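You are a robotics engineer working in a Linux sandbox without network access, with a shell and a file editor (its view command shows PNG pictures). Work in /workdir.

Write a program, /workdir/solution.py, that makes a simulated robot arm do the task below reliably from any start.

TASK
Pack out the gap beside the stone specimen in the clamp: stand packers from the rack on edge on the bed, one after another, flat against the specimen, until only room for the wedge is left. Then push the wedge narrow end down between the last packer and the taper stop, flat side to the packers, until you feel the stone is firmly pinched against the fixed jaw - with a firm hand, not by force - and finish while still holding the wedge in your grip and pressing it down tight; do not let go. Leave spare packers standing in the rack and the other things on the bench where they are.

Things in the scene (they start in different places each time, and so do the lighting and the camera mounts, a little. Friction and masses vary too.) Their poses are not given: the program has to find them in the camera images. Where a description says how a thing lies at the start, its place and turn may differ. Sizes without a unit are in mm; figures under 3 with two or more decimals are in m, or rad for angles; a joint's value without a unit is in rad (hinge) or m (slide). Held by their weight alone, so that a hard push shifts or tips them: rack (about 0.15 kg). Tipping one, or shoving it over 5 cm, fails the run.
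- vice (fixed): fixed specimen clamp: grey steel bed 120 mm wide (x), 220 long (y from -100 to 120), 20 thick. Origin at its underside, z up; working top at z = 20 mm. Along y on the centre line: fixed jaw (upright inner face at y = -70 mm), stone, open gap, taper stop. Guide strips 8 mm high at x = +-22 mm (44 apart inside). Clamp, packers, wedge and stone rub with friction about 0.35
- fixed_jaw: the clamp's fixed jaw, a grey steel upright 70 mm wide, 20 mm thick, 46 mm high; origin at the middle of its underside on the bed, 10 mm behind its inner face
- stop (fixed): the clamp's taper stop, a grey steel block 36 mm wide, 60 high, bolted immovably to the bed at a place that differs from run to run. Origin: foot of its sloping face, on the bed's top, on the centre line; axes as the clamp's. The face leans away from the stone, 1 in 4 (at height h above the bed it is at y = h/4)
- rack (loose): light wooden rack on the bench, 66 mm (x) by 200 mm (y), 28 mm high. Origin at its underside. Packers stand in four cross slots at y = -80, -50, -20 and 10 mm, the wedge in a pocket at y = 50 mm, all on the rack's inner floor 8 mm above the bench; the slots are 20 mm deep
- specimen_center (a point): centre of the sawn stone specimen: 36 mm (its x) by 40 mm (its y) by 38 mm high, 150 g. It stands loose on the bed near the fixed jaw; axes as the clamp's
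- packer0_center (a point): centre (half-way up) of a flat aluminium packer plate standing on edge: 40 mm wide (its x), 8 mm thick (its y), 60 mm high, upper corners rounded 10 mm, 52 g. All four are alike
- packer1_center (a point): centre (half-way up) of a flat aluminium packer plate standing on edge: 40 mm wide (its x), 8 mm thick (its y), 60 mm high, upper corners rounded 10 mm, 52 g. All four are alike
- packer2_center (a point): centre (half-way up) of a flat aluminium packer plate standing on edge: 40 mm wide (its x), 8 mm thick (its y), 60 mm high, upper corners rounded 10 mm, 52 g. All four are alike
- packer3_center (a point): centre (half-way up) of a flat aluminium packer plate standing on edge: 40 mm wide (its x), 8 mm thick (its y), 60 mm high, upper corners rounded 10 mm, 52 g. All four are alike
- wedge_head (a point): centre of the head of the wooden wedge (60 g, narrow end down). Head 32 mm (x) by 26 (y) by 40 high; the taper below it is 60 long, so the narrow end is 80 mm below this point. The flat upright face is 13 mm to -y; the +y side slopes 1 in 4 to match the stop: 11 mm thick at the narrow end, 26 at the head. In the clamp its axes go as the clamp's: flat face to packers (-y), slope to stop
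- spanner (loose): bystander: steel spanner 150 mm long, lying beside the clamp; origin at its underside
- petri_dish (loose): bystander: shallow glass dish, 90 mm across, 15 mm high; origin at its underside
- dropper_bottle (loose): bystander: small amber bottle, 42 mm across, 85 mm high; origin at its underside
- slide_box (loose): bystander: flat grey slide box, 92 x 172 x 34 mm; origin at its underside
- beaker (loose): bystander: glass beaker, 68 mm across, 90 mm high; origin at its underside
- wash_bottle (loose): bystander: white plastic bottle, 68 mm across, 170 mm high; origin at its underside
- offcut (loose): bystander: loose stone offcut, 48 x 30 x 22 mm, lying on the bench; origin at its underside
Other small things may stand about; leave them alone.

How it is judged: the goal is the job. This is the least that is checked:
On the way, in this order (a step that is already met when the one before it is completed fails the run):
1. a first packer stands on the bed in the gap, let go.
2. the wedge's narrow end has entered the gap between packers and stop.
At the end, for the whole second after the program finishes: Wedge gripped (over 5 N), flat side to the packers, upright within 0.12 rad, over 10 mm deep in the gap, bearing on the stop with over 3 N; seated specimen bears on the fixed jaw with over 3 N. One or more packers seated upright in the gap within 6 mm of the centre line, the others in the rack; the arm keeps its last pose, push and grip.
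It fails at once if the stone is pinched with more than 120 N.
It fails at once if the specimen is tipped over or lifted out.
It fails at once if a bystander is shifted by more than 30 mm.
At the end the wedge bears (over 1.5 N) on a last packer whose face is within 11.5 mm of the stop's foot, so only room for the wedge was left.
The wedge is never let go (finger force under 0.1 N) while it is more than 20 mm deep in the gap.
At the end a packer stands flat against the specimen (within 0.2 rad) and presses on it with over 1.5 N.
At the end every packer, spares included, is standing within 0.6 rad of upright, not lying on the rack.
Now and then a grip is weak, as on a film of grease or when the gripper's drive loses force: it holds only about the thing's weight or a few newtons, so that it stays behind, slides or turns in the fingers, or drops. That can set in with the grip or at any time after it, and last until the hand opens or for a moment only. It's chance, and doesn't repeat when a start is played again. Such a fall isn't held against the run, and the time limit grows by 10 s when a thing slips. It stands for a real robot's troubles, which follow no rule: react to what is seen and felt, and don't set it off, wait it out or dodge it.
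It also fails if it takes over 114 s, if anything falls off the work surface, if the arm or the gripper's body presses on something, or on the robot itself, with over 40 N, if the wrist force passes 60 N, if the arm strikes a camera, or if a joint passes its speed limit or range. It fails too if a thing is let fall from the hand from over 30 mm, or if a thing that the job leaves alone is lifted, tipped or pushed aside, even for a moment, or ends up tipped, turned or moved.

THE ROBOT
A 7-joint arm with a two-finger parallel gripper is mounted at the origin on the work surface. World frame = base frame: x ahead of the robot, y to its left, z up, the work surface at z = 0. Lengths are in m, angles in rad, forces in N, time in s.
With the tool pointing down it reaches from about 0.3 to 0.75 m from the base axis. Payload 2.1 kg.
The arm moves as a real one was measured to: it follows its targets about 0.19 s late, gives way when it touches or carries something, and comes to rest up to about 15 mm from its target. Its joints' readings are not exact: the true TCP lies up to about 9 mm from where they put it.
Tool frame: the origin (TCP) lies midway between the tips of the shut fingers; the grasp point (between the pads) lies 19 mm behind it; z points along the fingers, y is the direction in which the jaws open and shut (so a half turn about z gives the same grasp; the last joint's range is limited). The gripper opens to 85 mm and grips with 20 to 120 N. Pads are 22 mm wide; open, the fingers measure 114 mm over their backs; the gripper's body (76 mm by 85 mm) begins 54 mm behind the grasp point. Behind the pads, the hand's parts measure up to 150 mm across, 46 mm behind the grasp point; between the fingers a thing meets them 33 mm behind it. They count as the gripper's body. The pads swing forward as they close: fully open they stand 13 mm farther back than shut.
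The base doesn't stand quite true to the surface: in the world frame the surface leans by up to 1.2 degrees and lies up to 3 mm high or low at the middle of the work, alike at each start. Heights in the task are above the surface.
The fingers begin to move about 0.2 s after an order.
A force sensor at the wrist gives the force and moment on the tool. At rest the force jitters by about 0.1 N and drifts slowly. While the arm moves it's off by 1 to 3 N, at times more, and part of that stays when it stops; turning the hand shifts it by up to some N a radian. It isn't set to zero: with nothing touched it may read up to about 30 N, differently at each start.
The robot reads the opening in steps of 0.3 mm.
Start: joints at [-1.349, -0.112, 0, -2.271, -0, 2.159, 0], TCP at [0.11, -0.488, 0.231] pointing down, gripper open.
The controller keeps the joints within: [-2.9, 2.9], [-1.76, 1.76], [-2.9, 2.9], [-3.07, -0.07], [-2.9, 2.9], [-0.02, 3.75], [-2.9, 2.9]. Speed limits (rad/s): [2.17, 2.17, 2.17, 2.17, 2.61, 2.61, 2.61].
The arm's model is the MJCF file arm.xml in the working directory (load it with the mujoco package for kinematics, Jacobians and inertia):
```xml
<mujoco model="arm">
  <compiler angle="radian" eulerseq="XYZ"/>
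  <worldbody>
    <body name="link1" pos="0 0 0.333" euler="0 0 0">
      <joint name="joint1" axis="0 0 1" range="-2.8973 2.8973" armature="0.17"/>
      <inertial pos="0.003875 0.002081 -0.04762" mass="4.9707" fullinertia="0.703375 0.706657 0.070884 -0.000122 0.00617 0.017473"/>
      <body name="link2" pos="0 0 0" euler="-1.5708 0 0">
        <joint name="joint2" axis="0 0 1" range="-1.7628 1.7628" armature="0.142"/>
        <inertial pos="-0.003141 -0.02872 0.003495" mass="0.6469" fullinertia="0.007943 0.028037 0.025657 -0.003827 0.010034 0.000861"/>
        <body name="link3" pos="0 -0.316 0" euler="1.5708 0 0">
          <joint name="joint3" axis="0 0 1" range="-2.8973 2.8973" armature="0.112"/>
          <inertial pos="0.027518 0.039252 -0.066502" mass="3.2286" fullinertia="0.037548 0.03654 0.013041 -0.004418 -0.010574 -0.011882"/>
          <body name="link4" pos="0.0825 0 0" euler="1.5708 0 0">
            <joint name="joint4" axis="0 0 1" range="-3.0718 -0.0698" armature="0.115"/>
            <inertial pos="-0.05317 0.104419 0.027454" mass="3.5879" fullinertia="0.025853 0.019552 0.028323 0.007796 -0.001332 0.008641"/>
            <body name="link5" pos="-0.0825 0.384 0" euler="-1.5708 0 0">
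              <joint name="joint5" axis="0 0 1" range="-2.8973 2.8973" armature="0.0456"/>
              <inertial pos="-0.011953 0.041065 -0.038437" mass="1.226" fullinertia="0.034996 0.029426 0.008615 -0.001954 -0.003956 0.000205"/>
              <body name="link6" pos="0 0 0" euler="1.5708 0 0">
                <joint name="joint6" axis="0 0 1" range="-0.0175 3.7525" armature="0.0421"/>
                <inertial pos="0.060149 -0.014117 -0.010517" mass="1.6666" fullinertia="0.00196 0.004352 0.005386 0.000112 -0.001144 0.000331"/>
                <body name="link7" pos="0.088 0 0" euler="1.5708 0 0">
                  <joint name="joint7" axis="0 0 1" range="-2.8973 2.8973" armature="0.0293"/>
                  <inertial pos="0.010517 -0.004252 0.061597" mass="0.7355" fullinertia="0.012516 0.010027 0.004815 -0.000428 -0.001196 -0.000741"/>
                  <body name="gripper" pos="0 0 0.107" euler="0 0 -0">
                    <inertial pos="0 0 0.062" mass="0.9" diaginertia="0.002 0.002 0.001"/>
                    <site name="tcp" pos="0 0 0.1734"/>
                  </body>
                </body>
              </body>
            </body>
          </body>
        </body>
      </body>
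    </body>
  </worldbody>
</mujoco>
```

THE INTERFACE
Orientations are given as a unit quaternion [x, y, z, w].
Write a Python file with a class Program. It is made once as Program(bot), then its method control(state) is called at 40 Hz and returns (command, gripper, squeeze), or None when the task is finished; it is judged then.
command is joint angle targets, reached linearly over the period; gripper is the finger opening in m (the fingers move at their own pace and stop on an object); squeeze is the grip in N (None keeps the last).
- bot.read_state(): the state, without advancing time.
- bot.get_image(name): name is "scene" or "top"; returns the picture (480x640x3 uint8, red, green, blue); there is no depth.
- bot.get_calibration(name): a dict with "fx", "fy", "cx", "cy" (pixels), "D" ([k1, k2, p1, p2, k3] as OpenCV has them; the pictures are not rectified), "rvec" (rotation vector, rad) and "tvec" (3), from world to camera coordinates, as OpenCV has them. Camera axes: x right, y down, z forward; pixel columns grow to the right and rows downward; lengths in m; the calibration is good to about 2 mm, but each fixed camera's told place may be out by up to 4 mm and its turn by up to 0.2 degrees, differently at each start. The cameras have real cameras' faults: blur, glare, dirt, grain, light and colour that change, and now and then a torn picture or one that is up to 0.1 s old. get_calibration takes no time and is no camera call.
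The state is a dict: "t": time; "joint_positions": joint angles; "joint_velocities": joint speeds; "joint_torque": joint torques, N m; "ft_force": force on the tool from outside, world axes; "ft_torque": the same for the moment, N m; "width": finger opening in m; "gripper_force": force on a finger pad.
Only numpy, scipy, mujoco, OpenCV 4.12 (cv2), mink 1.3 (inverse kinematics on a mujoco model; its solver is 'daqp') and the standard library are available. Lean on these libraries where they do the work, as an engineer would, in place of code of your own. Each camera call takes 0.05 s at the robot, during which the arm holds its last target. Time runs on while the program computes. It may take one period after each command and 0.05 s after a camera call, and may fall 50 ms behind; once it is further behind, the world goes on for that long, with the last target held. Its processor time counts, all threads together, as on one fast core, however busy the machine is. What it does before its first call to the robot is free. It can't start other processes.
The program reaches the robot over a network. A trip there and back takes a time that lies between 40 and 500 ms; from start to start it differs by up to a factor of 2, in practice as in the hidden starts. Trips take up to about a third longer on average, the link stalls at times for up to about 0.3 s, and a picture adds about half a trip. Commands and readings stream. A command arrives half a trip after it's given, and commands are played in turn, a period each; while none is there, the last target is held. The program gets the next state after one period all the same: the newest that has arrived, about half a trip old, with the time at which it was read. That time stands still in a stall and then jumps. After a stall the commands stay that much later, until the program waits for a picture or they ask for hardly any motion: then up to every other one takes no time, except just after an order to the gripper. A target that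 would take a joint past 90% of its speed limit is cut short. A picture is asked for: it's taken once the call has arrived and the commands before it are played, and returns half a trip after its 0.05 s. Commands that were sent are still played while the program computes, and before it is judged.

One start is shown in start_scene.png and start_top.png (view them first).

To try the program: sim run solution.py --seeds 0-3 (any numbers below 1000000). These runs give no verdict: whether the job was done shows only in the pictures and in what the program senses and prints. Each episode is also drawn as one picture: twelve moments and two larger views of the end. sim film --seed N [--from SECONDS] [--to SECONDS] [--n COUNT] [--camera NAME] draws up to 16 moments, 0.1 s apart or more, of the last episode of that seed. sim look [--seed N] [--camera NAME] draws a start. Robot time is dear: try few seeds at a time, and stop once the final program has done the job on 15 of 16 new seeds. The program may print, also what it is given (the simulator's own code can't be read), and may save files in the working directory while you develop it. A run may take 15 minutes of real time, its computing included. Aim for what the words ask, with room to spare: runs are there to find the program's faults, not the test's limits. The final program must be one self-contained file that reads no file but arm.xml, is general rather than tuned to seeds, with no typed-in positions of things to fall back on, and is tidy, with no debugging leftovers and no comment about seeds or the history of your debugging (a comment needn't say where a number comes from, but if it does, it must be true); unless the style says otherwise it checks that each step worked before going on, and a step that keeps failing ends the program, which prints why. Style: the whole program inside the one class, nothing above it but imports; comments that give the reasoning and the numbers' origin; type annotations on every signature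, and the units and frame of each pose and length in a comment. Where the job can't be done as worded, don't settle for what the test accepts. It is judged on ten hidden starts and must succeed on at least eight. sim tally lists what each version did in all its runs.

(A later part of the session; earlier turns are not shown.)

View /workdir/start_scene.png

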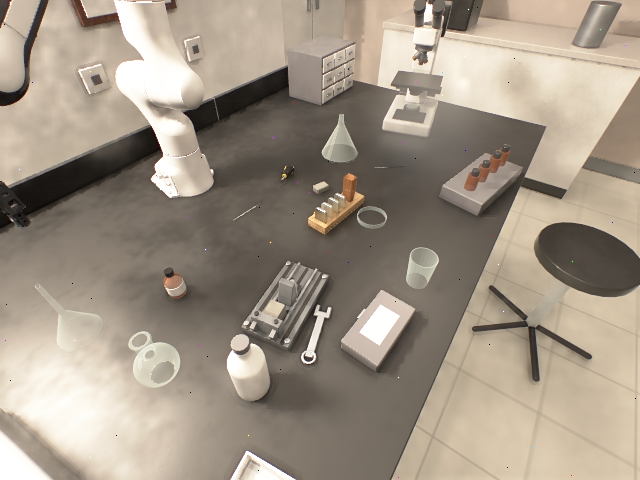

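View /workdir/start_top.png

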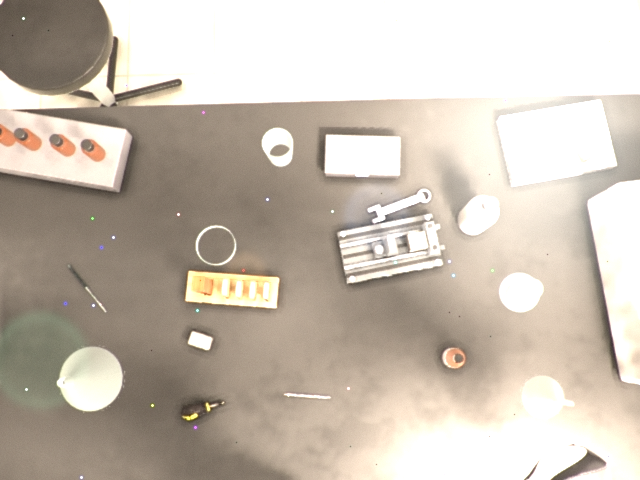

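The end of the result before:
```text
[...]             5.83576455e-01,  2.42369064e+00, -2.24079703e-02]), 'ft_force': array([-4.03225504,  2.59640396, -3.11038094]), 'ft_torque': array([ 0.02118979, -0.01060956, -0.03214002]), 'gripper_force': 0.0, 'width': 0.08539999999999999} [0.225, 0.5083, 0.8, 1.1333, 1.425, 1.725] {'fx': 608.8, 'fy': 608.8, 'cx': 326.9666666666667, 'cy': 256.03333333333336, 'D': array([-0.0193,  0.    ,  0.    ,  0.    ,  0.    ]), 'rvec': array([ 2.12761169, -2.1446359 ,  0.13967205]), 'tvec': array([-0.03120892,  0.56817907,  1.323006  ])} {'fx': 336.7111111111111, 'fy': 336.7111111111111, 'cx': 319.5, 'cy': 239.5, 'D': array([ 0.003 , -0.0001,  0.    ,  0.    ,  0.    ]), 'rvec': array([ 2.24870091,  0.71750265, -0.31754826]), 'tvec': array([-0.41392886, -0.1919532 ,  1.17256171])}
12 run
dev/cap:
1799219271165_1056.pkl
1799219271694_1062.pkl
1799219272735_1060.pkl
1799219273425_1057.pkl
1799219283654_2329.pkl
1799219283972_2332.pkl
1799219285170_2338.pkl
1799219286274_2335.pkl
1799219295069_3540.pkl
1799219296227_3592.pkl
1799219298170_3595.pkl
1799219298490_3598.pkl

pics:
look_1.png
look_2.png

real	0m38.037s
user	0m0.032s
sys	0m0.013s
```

```bash
cd /workdir; cat > dev/ren.py <<'E'
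import pickle,glob,os,cv2,numpy as np
fx=[2.7135,0.7447,-0.2036,2.4425,-6.1245,1.1450,-2.6522,1.4473,-0.1238,-2.6697,1.7636,-4.0323]
for f in glob.glob('dev/cap/1*_*.pkl'):
    d=pickle.load(open(f,'rb')); k=int(np.argmin(abs(np.array(fx)-d['st']['ft_force'][0]))); os.rename(f,'dev/cap/s%d.pkl'%k)
for n in('top','scene'):
    ims=[pickle.load(open('dev/cap/s%d.pkl'%k,'rb'))[n][0][...,::-1] for k in range(12)]
    cv2.imwrite('/tmp/%s.png'%n,np.vstack([np.hstack(ims[i*3:i*3+3]) for i in range(4)]))
E
python dev/ren.py
```

View /tmp/top.png

View /tmp/scene.png

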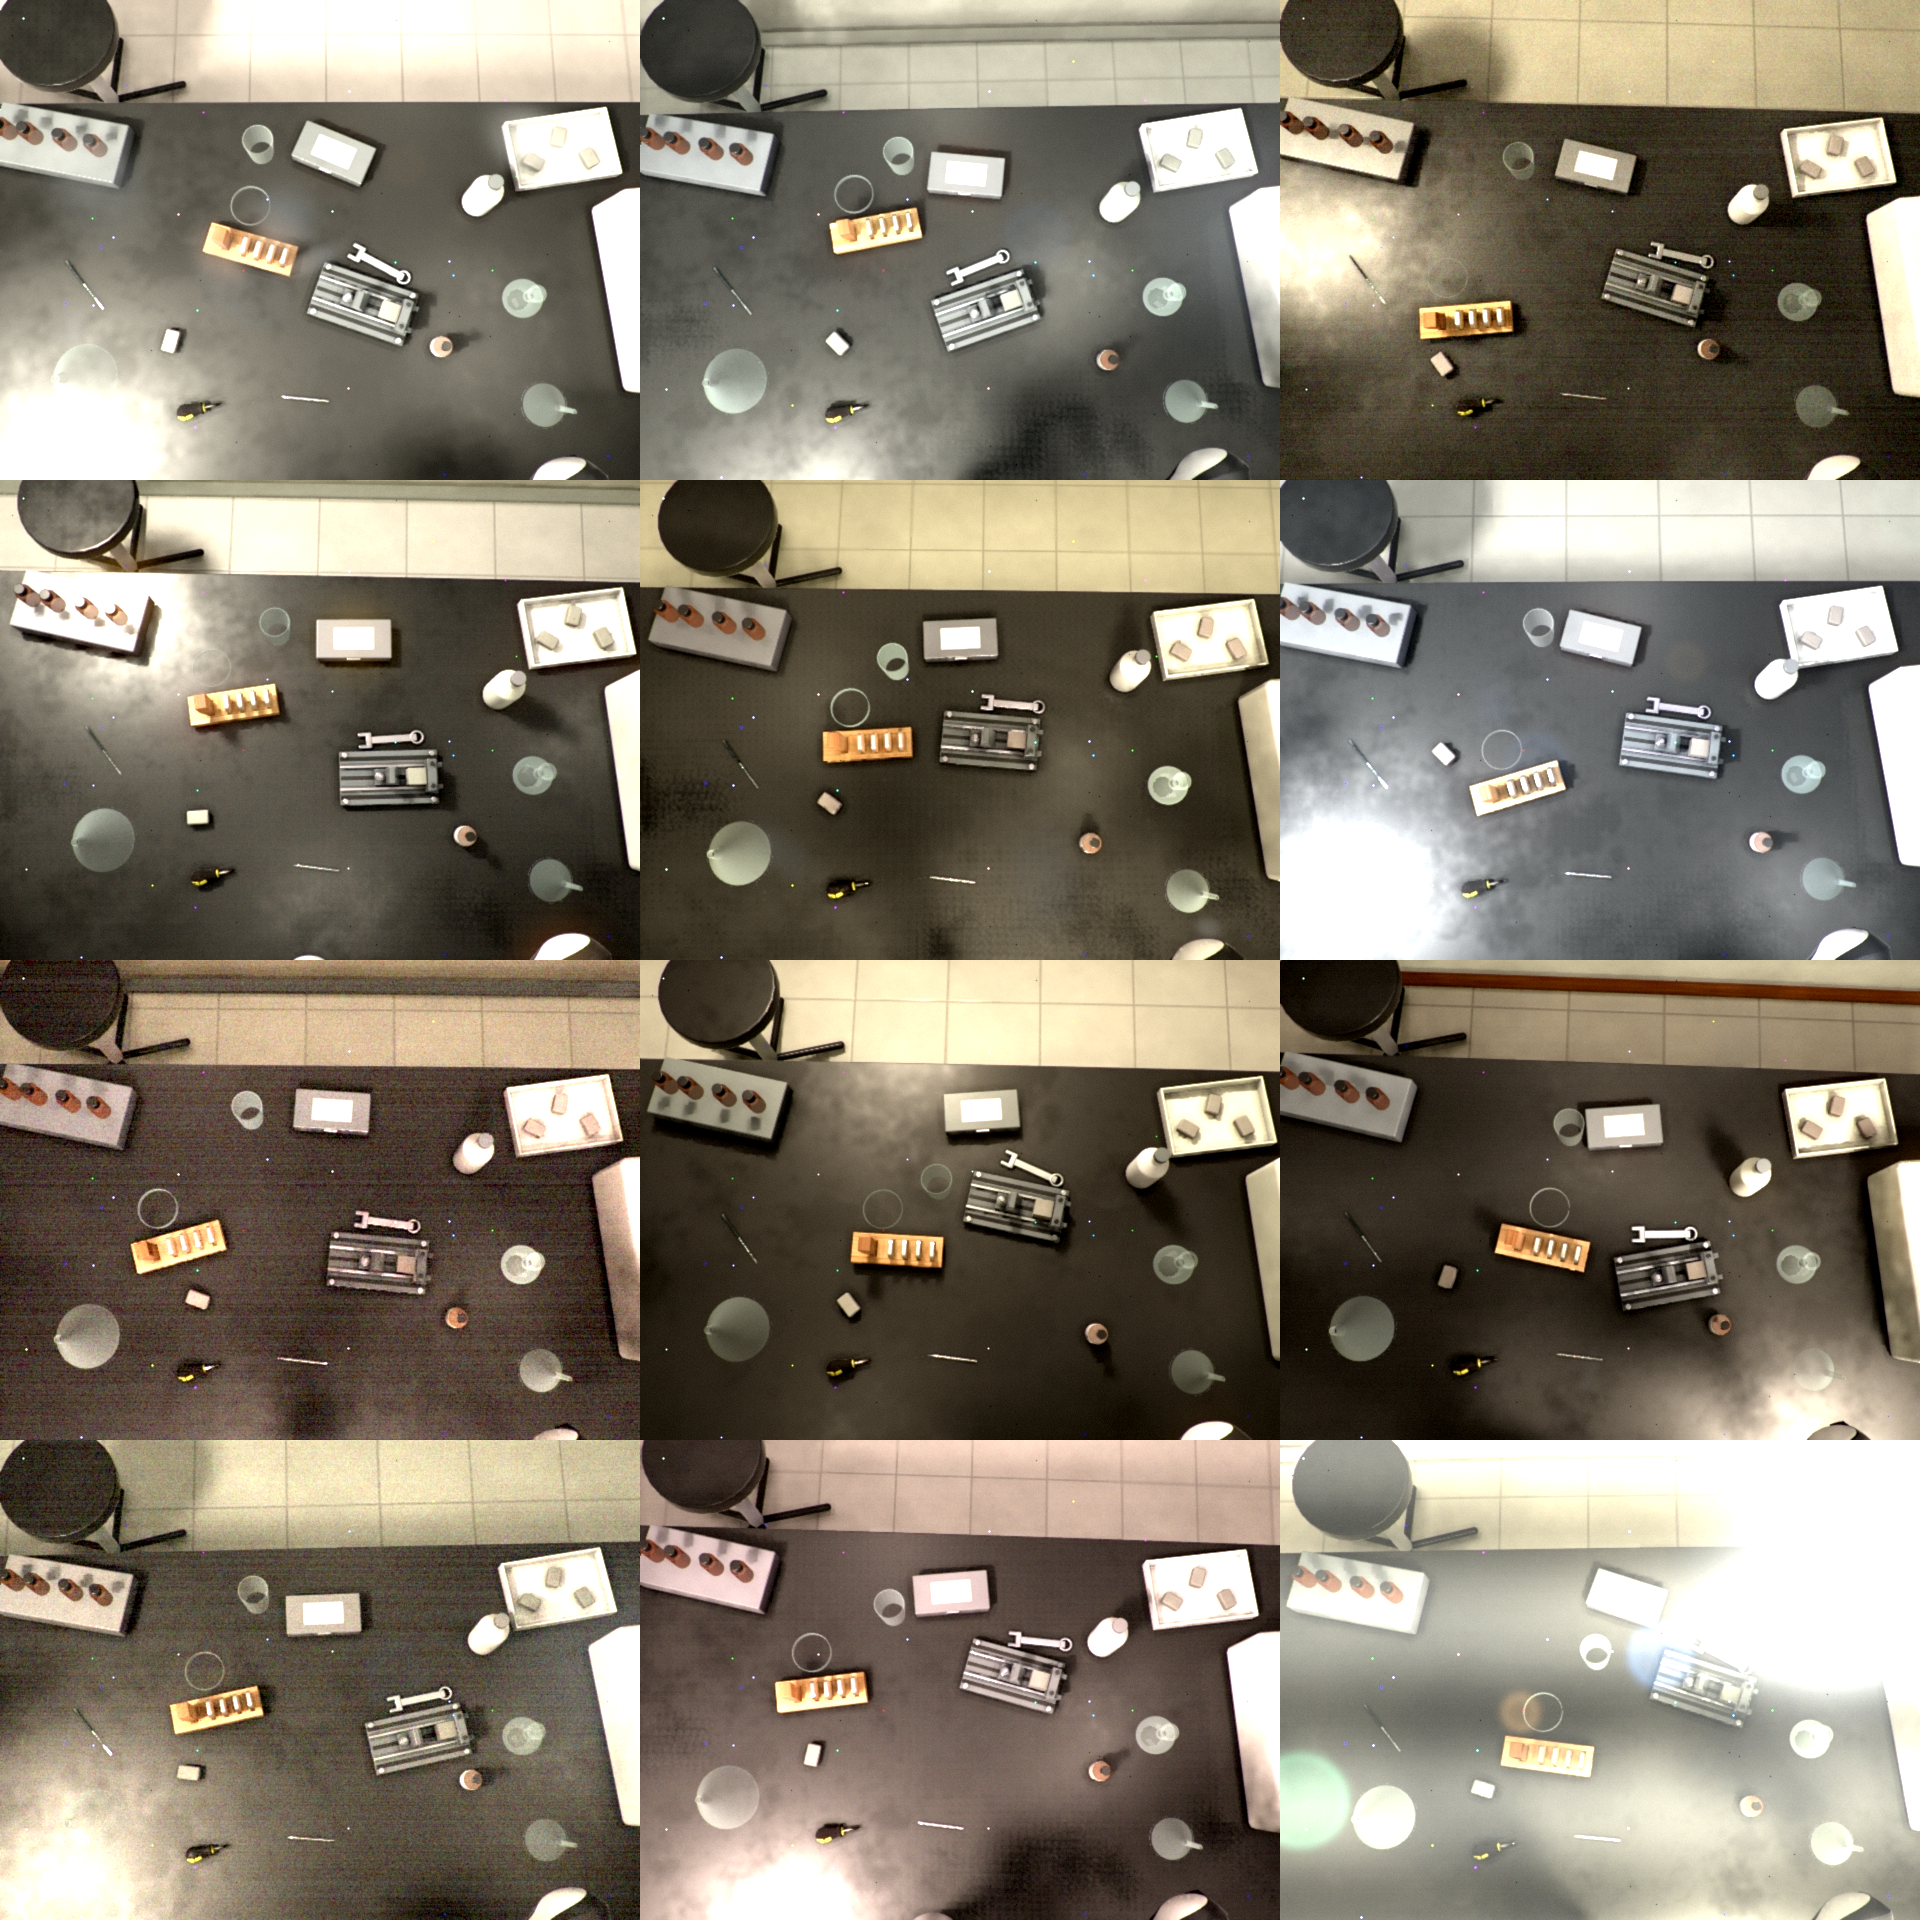

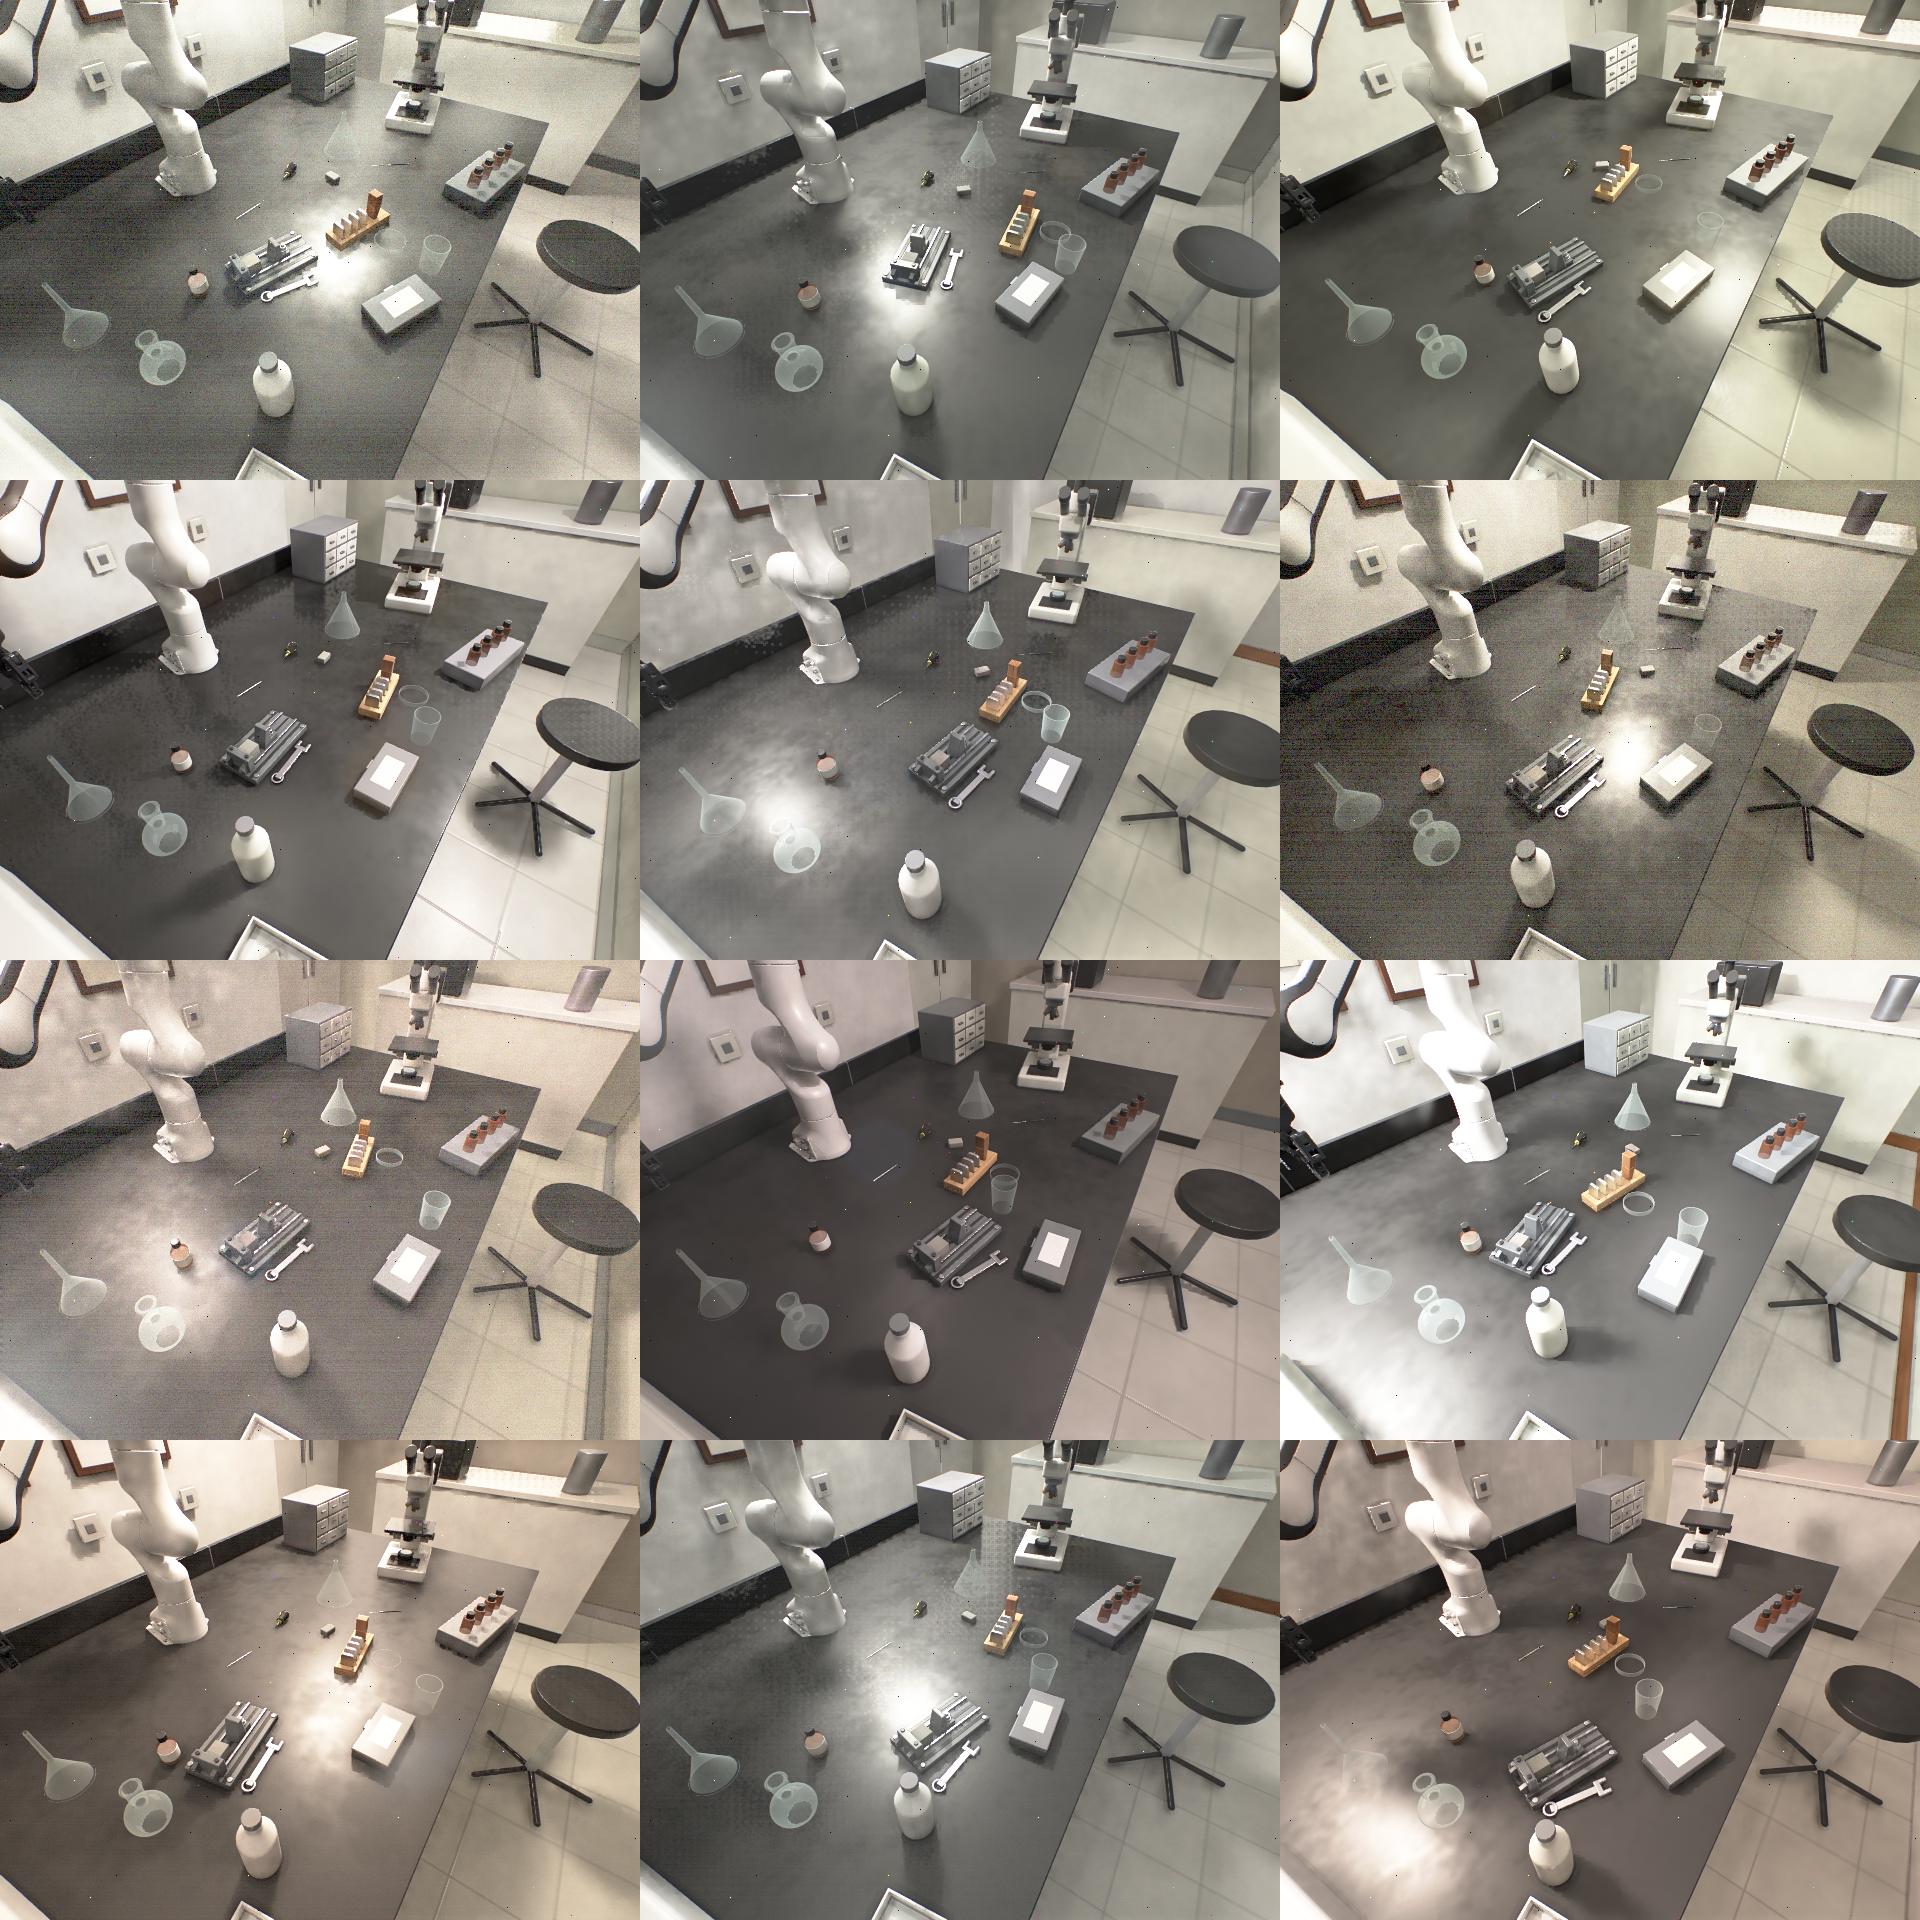

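```bash
cd /workdir; cat > dev/util.py <<'E'
import pickle,cv2,numpy as np
def load(k): return pickle.load(open('/workdir/dev/cap/s%d.pkl'%k,'rb'))
def proj(c,P):
    K=np.array([[c['fx'],0,c['cx']],[0,c['fy'],c['cy']],[0,0,1]])
    return cv2.projectPoints(np.asarray(P,float).reshape(-1,3),c['rvec'],c['tvec'],K,c['D'])[0].reshape(np.shape(P)[:-1]+(2,))
def cpos(c): return -cv2.Rodrigues(c['rvec'])[0].T@c['tvec']
def back(c,uv,z):
    K=np.array([[c['fx'],0,c['cx']],[0,c['fy'],c['cy']],[0,0,1]])
    n=cv2.undistortPoints(np.array([[uv]],float),K,c['D'])[0,0]
    d=cv2.Rodrigues(c['rvec'])[0].T@np.r_[n,1]; o=cpos(c); return o+d*(z-o[2])/d[2]
E
cat > /tmp/v.py <<'E'
import sys; sys.path.insert(0,'/workdir/dev')
from util import *
cl={0:(363,303),1:(346,307),2:(375,287),3:(390,297),4:(351,260),7:(377,247),8:(386,315),10:(374,235)}
rk={0:(250,249),1:(236,230),2:(186,320),3:(233,225),4:(227,265),7:(257,291),8:(262,288),10:(181,252)}
for name,D,zz in(('cl',cl,.03),('rk',rk,.04)):
  rows=[]
  for k,uv in D.items():
    d=load(k); t=np.mean(d['top'],0); s=np.mean(d['scene'],0)
    P=back(d['top_cal'],uv,zz); u=proj(d['scene_cal'],P).astype(int)
    a=t[uv[1]-40:uv[1]+40,uv[0]-62:uv[0]+62]; b=s[u[1]-44:u[1]+36,u[0]-50:u[0]+50]
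    f=lambda x:cv2.resize(np.clip((x-x.min())/(np.percentile(x,99.5)-x.min()),0,1)**.8*255,None,fx=4.4,fy=4.4,interpolation=cv2.INTER_CUBIC)
    rows.append(np.hstack([f(a),f(b)])[...,::-1])
    print(P,cpos(d['top_cal']),cpos(d['scene_cal']))
  cv2.imwrite('/tmp/%s.png'%name,np.vstack([np.hstack(rows[i:i+2]) for i in range(0,8,2)]))
E
python /tmp/v.py
```

View /tmp/cl.png

View /tmp/rk.png

```text
[ 0.46820686 -0.13559136  0.03      ] [ 0.37365546 -0.06131353  1.35910121] [ 0.9160432  -0.56535539  0.6851687 ]
[ 0.45588241 -0.08448073  0.03      ] [ 0.35897423 -0.05161619  1.38202908] [ 0.91740833 -0.58716059  0.6485686 ]
[ 0.50728236 -0.16546744  0.03      ] [ 0.36869732 -0.03372051  1.38504895] [ 0.93580145 -0.56074456  0.67263903]
[ 0.46360761 -0.17258627  0.03      ] [ 0.38197802 -0.05064952  1.38608733] [ 0.93439146 -0.57664278  0.67370713]
[ 0.56634153 -0.0929628   0.03      ] [ 0.35968527 -0.06445101  1.38621395] [ 0.93214588 -0.5509432   0.67180524]
[ 0.59219956 -0.14363836  0.03      ] [ 0.35601898 -0.0598992   1.36552715] [ 0.91024498 -0.58398849  0.64737711]
[ 0.44243766 -0.19725771  0.03      ] [ 0.38984016 -0.0415136   1.37580468] [ 0.94760914 -0.56713291  0.64664639]
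[ 0.59995241 -0.16648803  0.03      ] [ 0.39473854 -0.05953856  1.39131347] [ 0.91898997 -0.56218176  0.66978748]
[0.58755624 0.11134723 0.04      ] [ 0.37365546 -0.06131353  1.35910121] [ 0.9160432  -0.56535539  0.6851687 ]
[0.63331848 0.15887324 0.04      ] [ 0.35897423 -0.05161619  1.38202908] [ 0.91740833 -0.58716059  0.6485686 ]
[0.42646261 0.25027705 0.04      ] [ 0.36869732 -0.03372051  1.38504895] [ 0.93580145 -0.56074456  0.67263903]
[0.61693267 0.18242408 0.04      ] [ 0.38197802 -0.05064952  1.38608733] [ 0.93439146 -0.57664278  0.67370713]
[0.55059167 0.18493309 0.04      ] [ 0.35968527 -0.06445101  1.38621395] [ 0.93214588 -0.5509432   0.67180524]
[0.48589666 0.1178364  0.04      ] [ 0.35601898 -0.0598992   1.36552715] [ 0.91024498 -0.58398849  0.64737711]
[0.49439327 0.0771814  0.04      ] [ 0.38984016 -0.0415136   1.37580468] [ 0.94760914 -0.56713291  0.64664639]
[0.54912994 0.26510139 0.04      ] [ 0.39473854 -0.05953856  1.39131347] [ 0.91898997 -0.56218176  0.66978748]
[ WARN:0@0.390] global loadsave.cpp:1063 imwrite_ Unsupported depth image for selected encoder is fallbacked to CV_8U.
```

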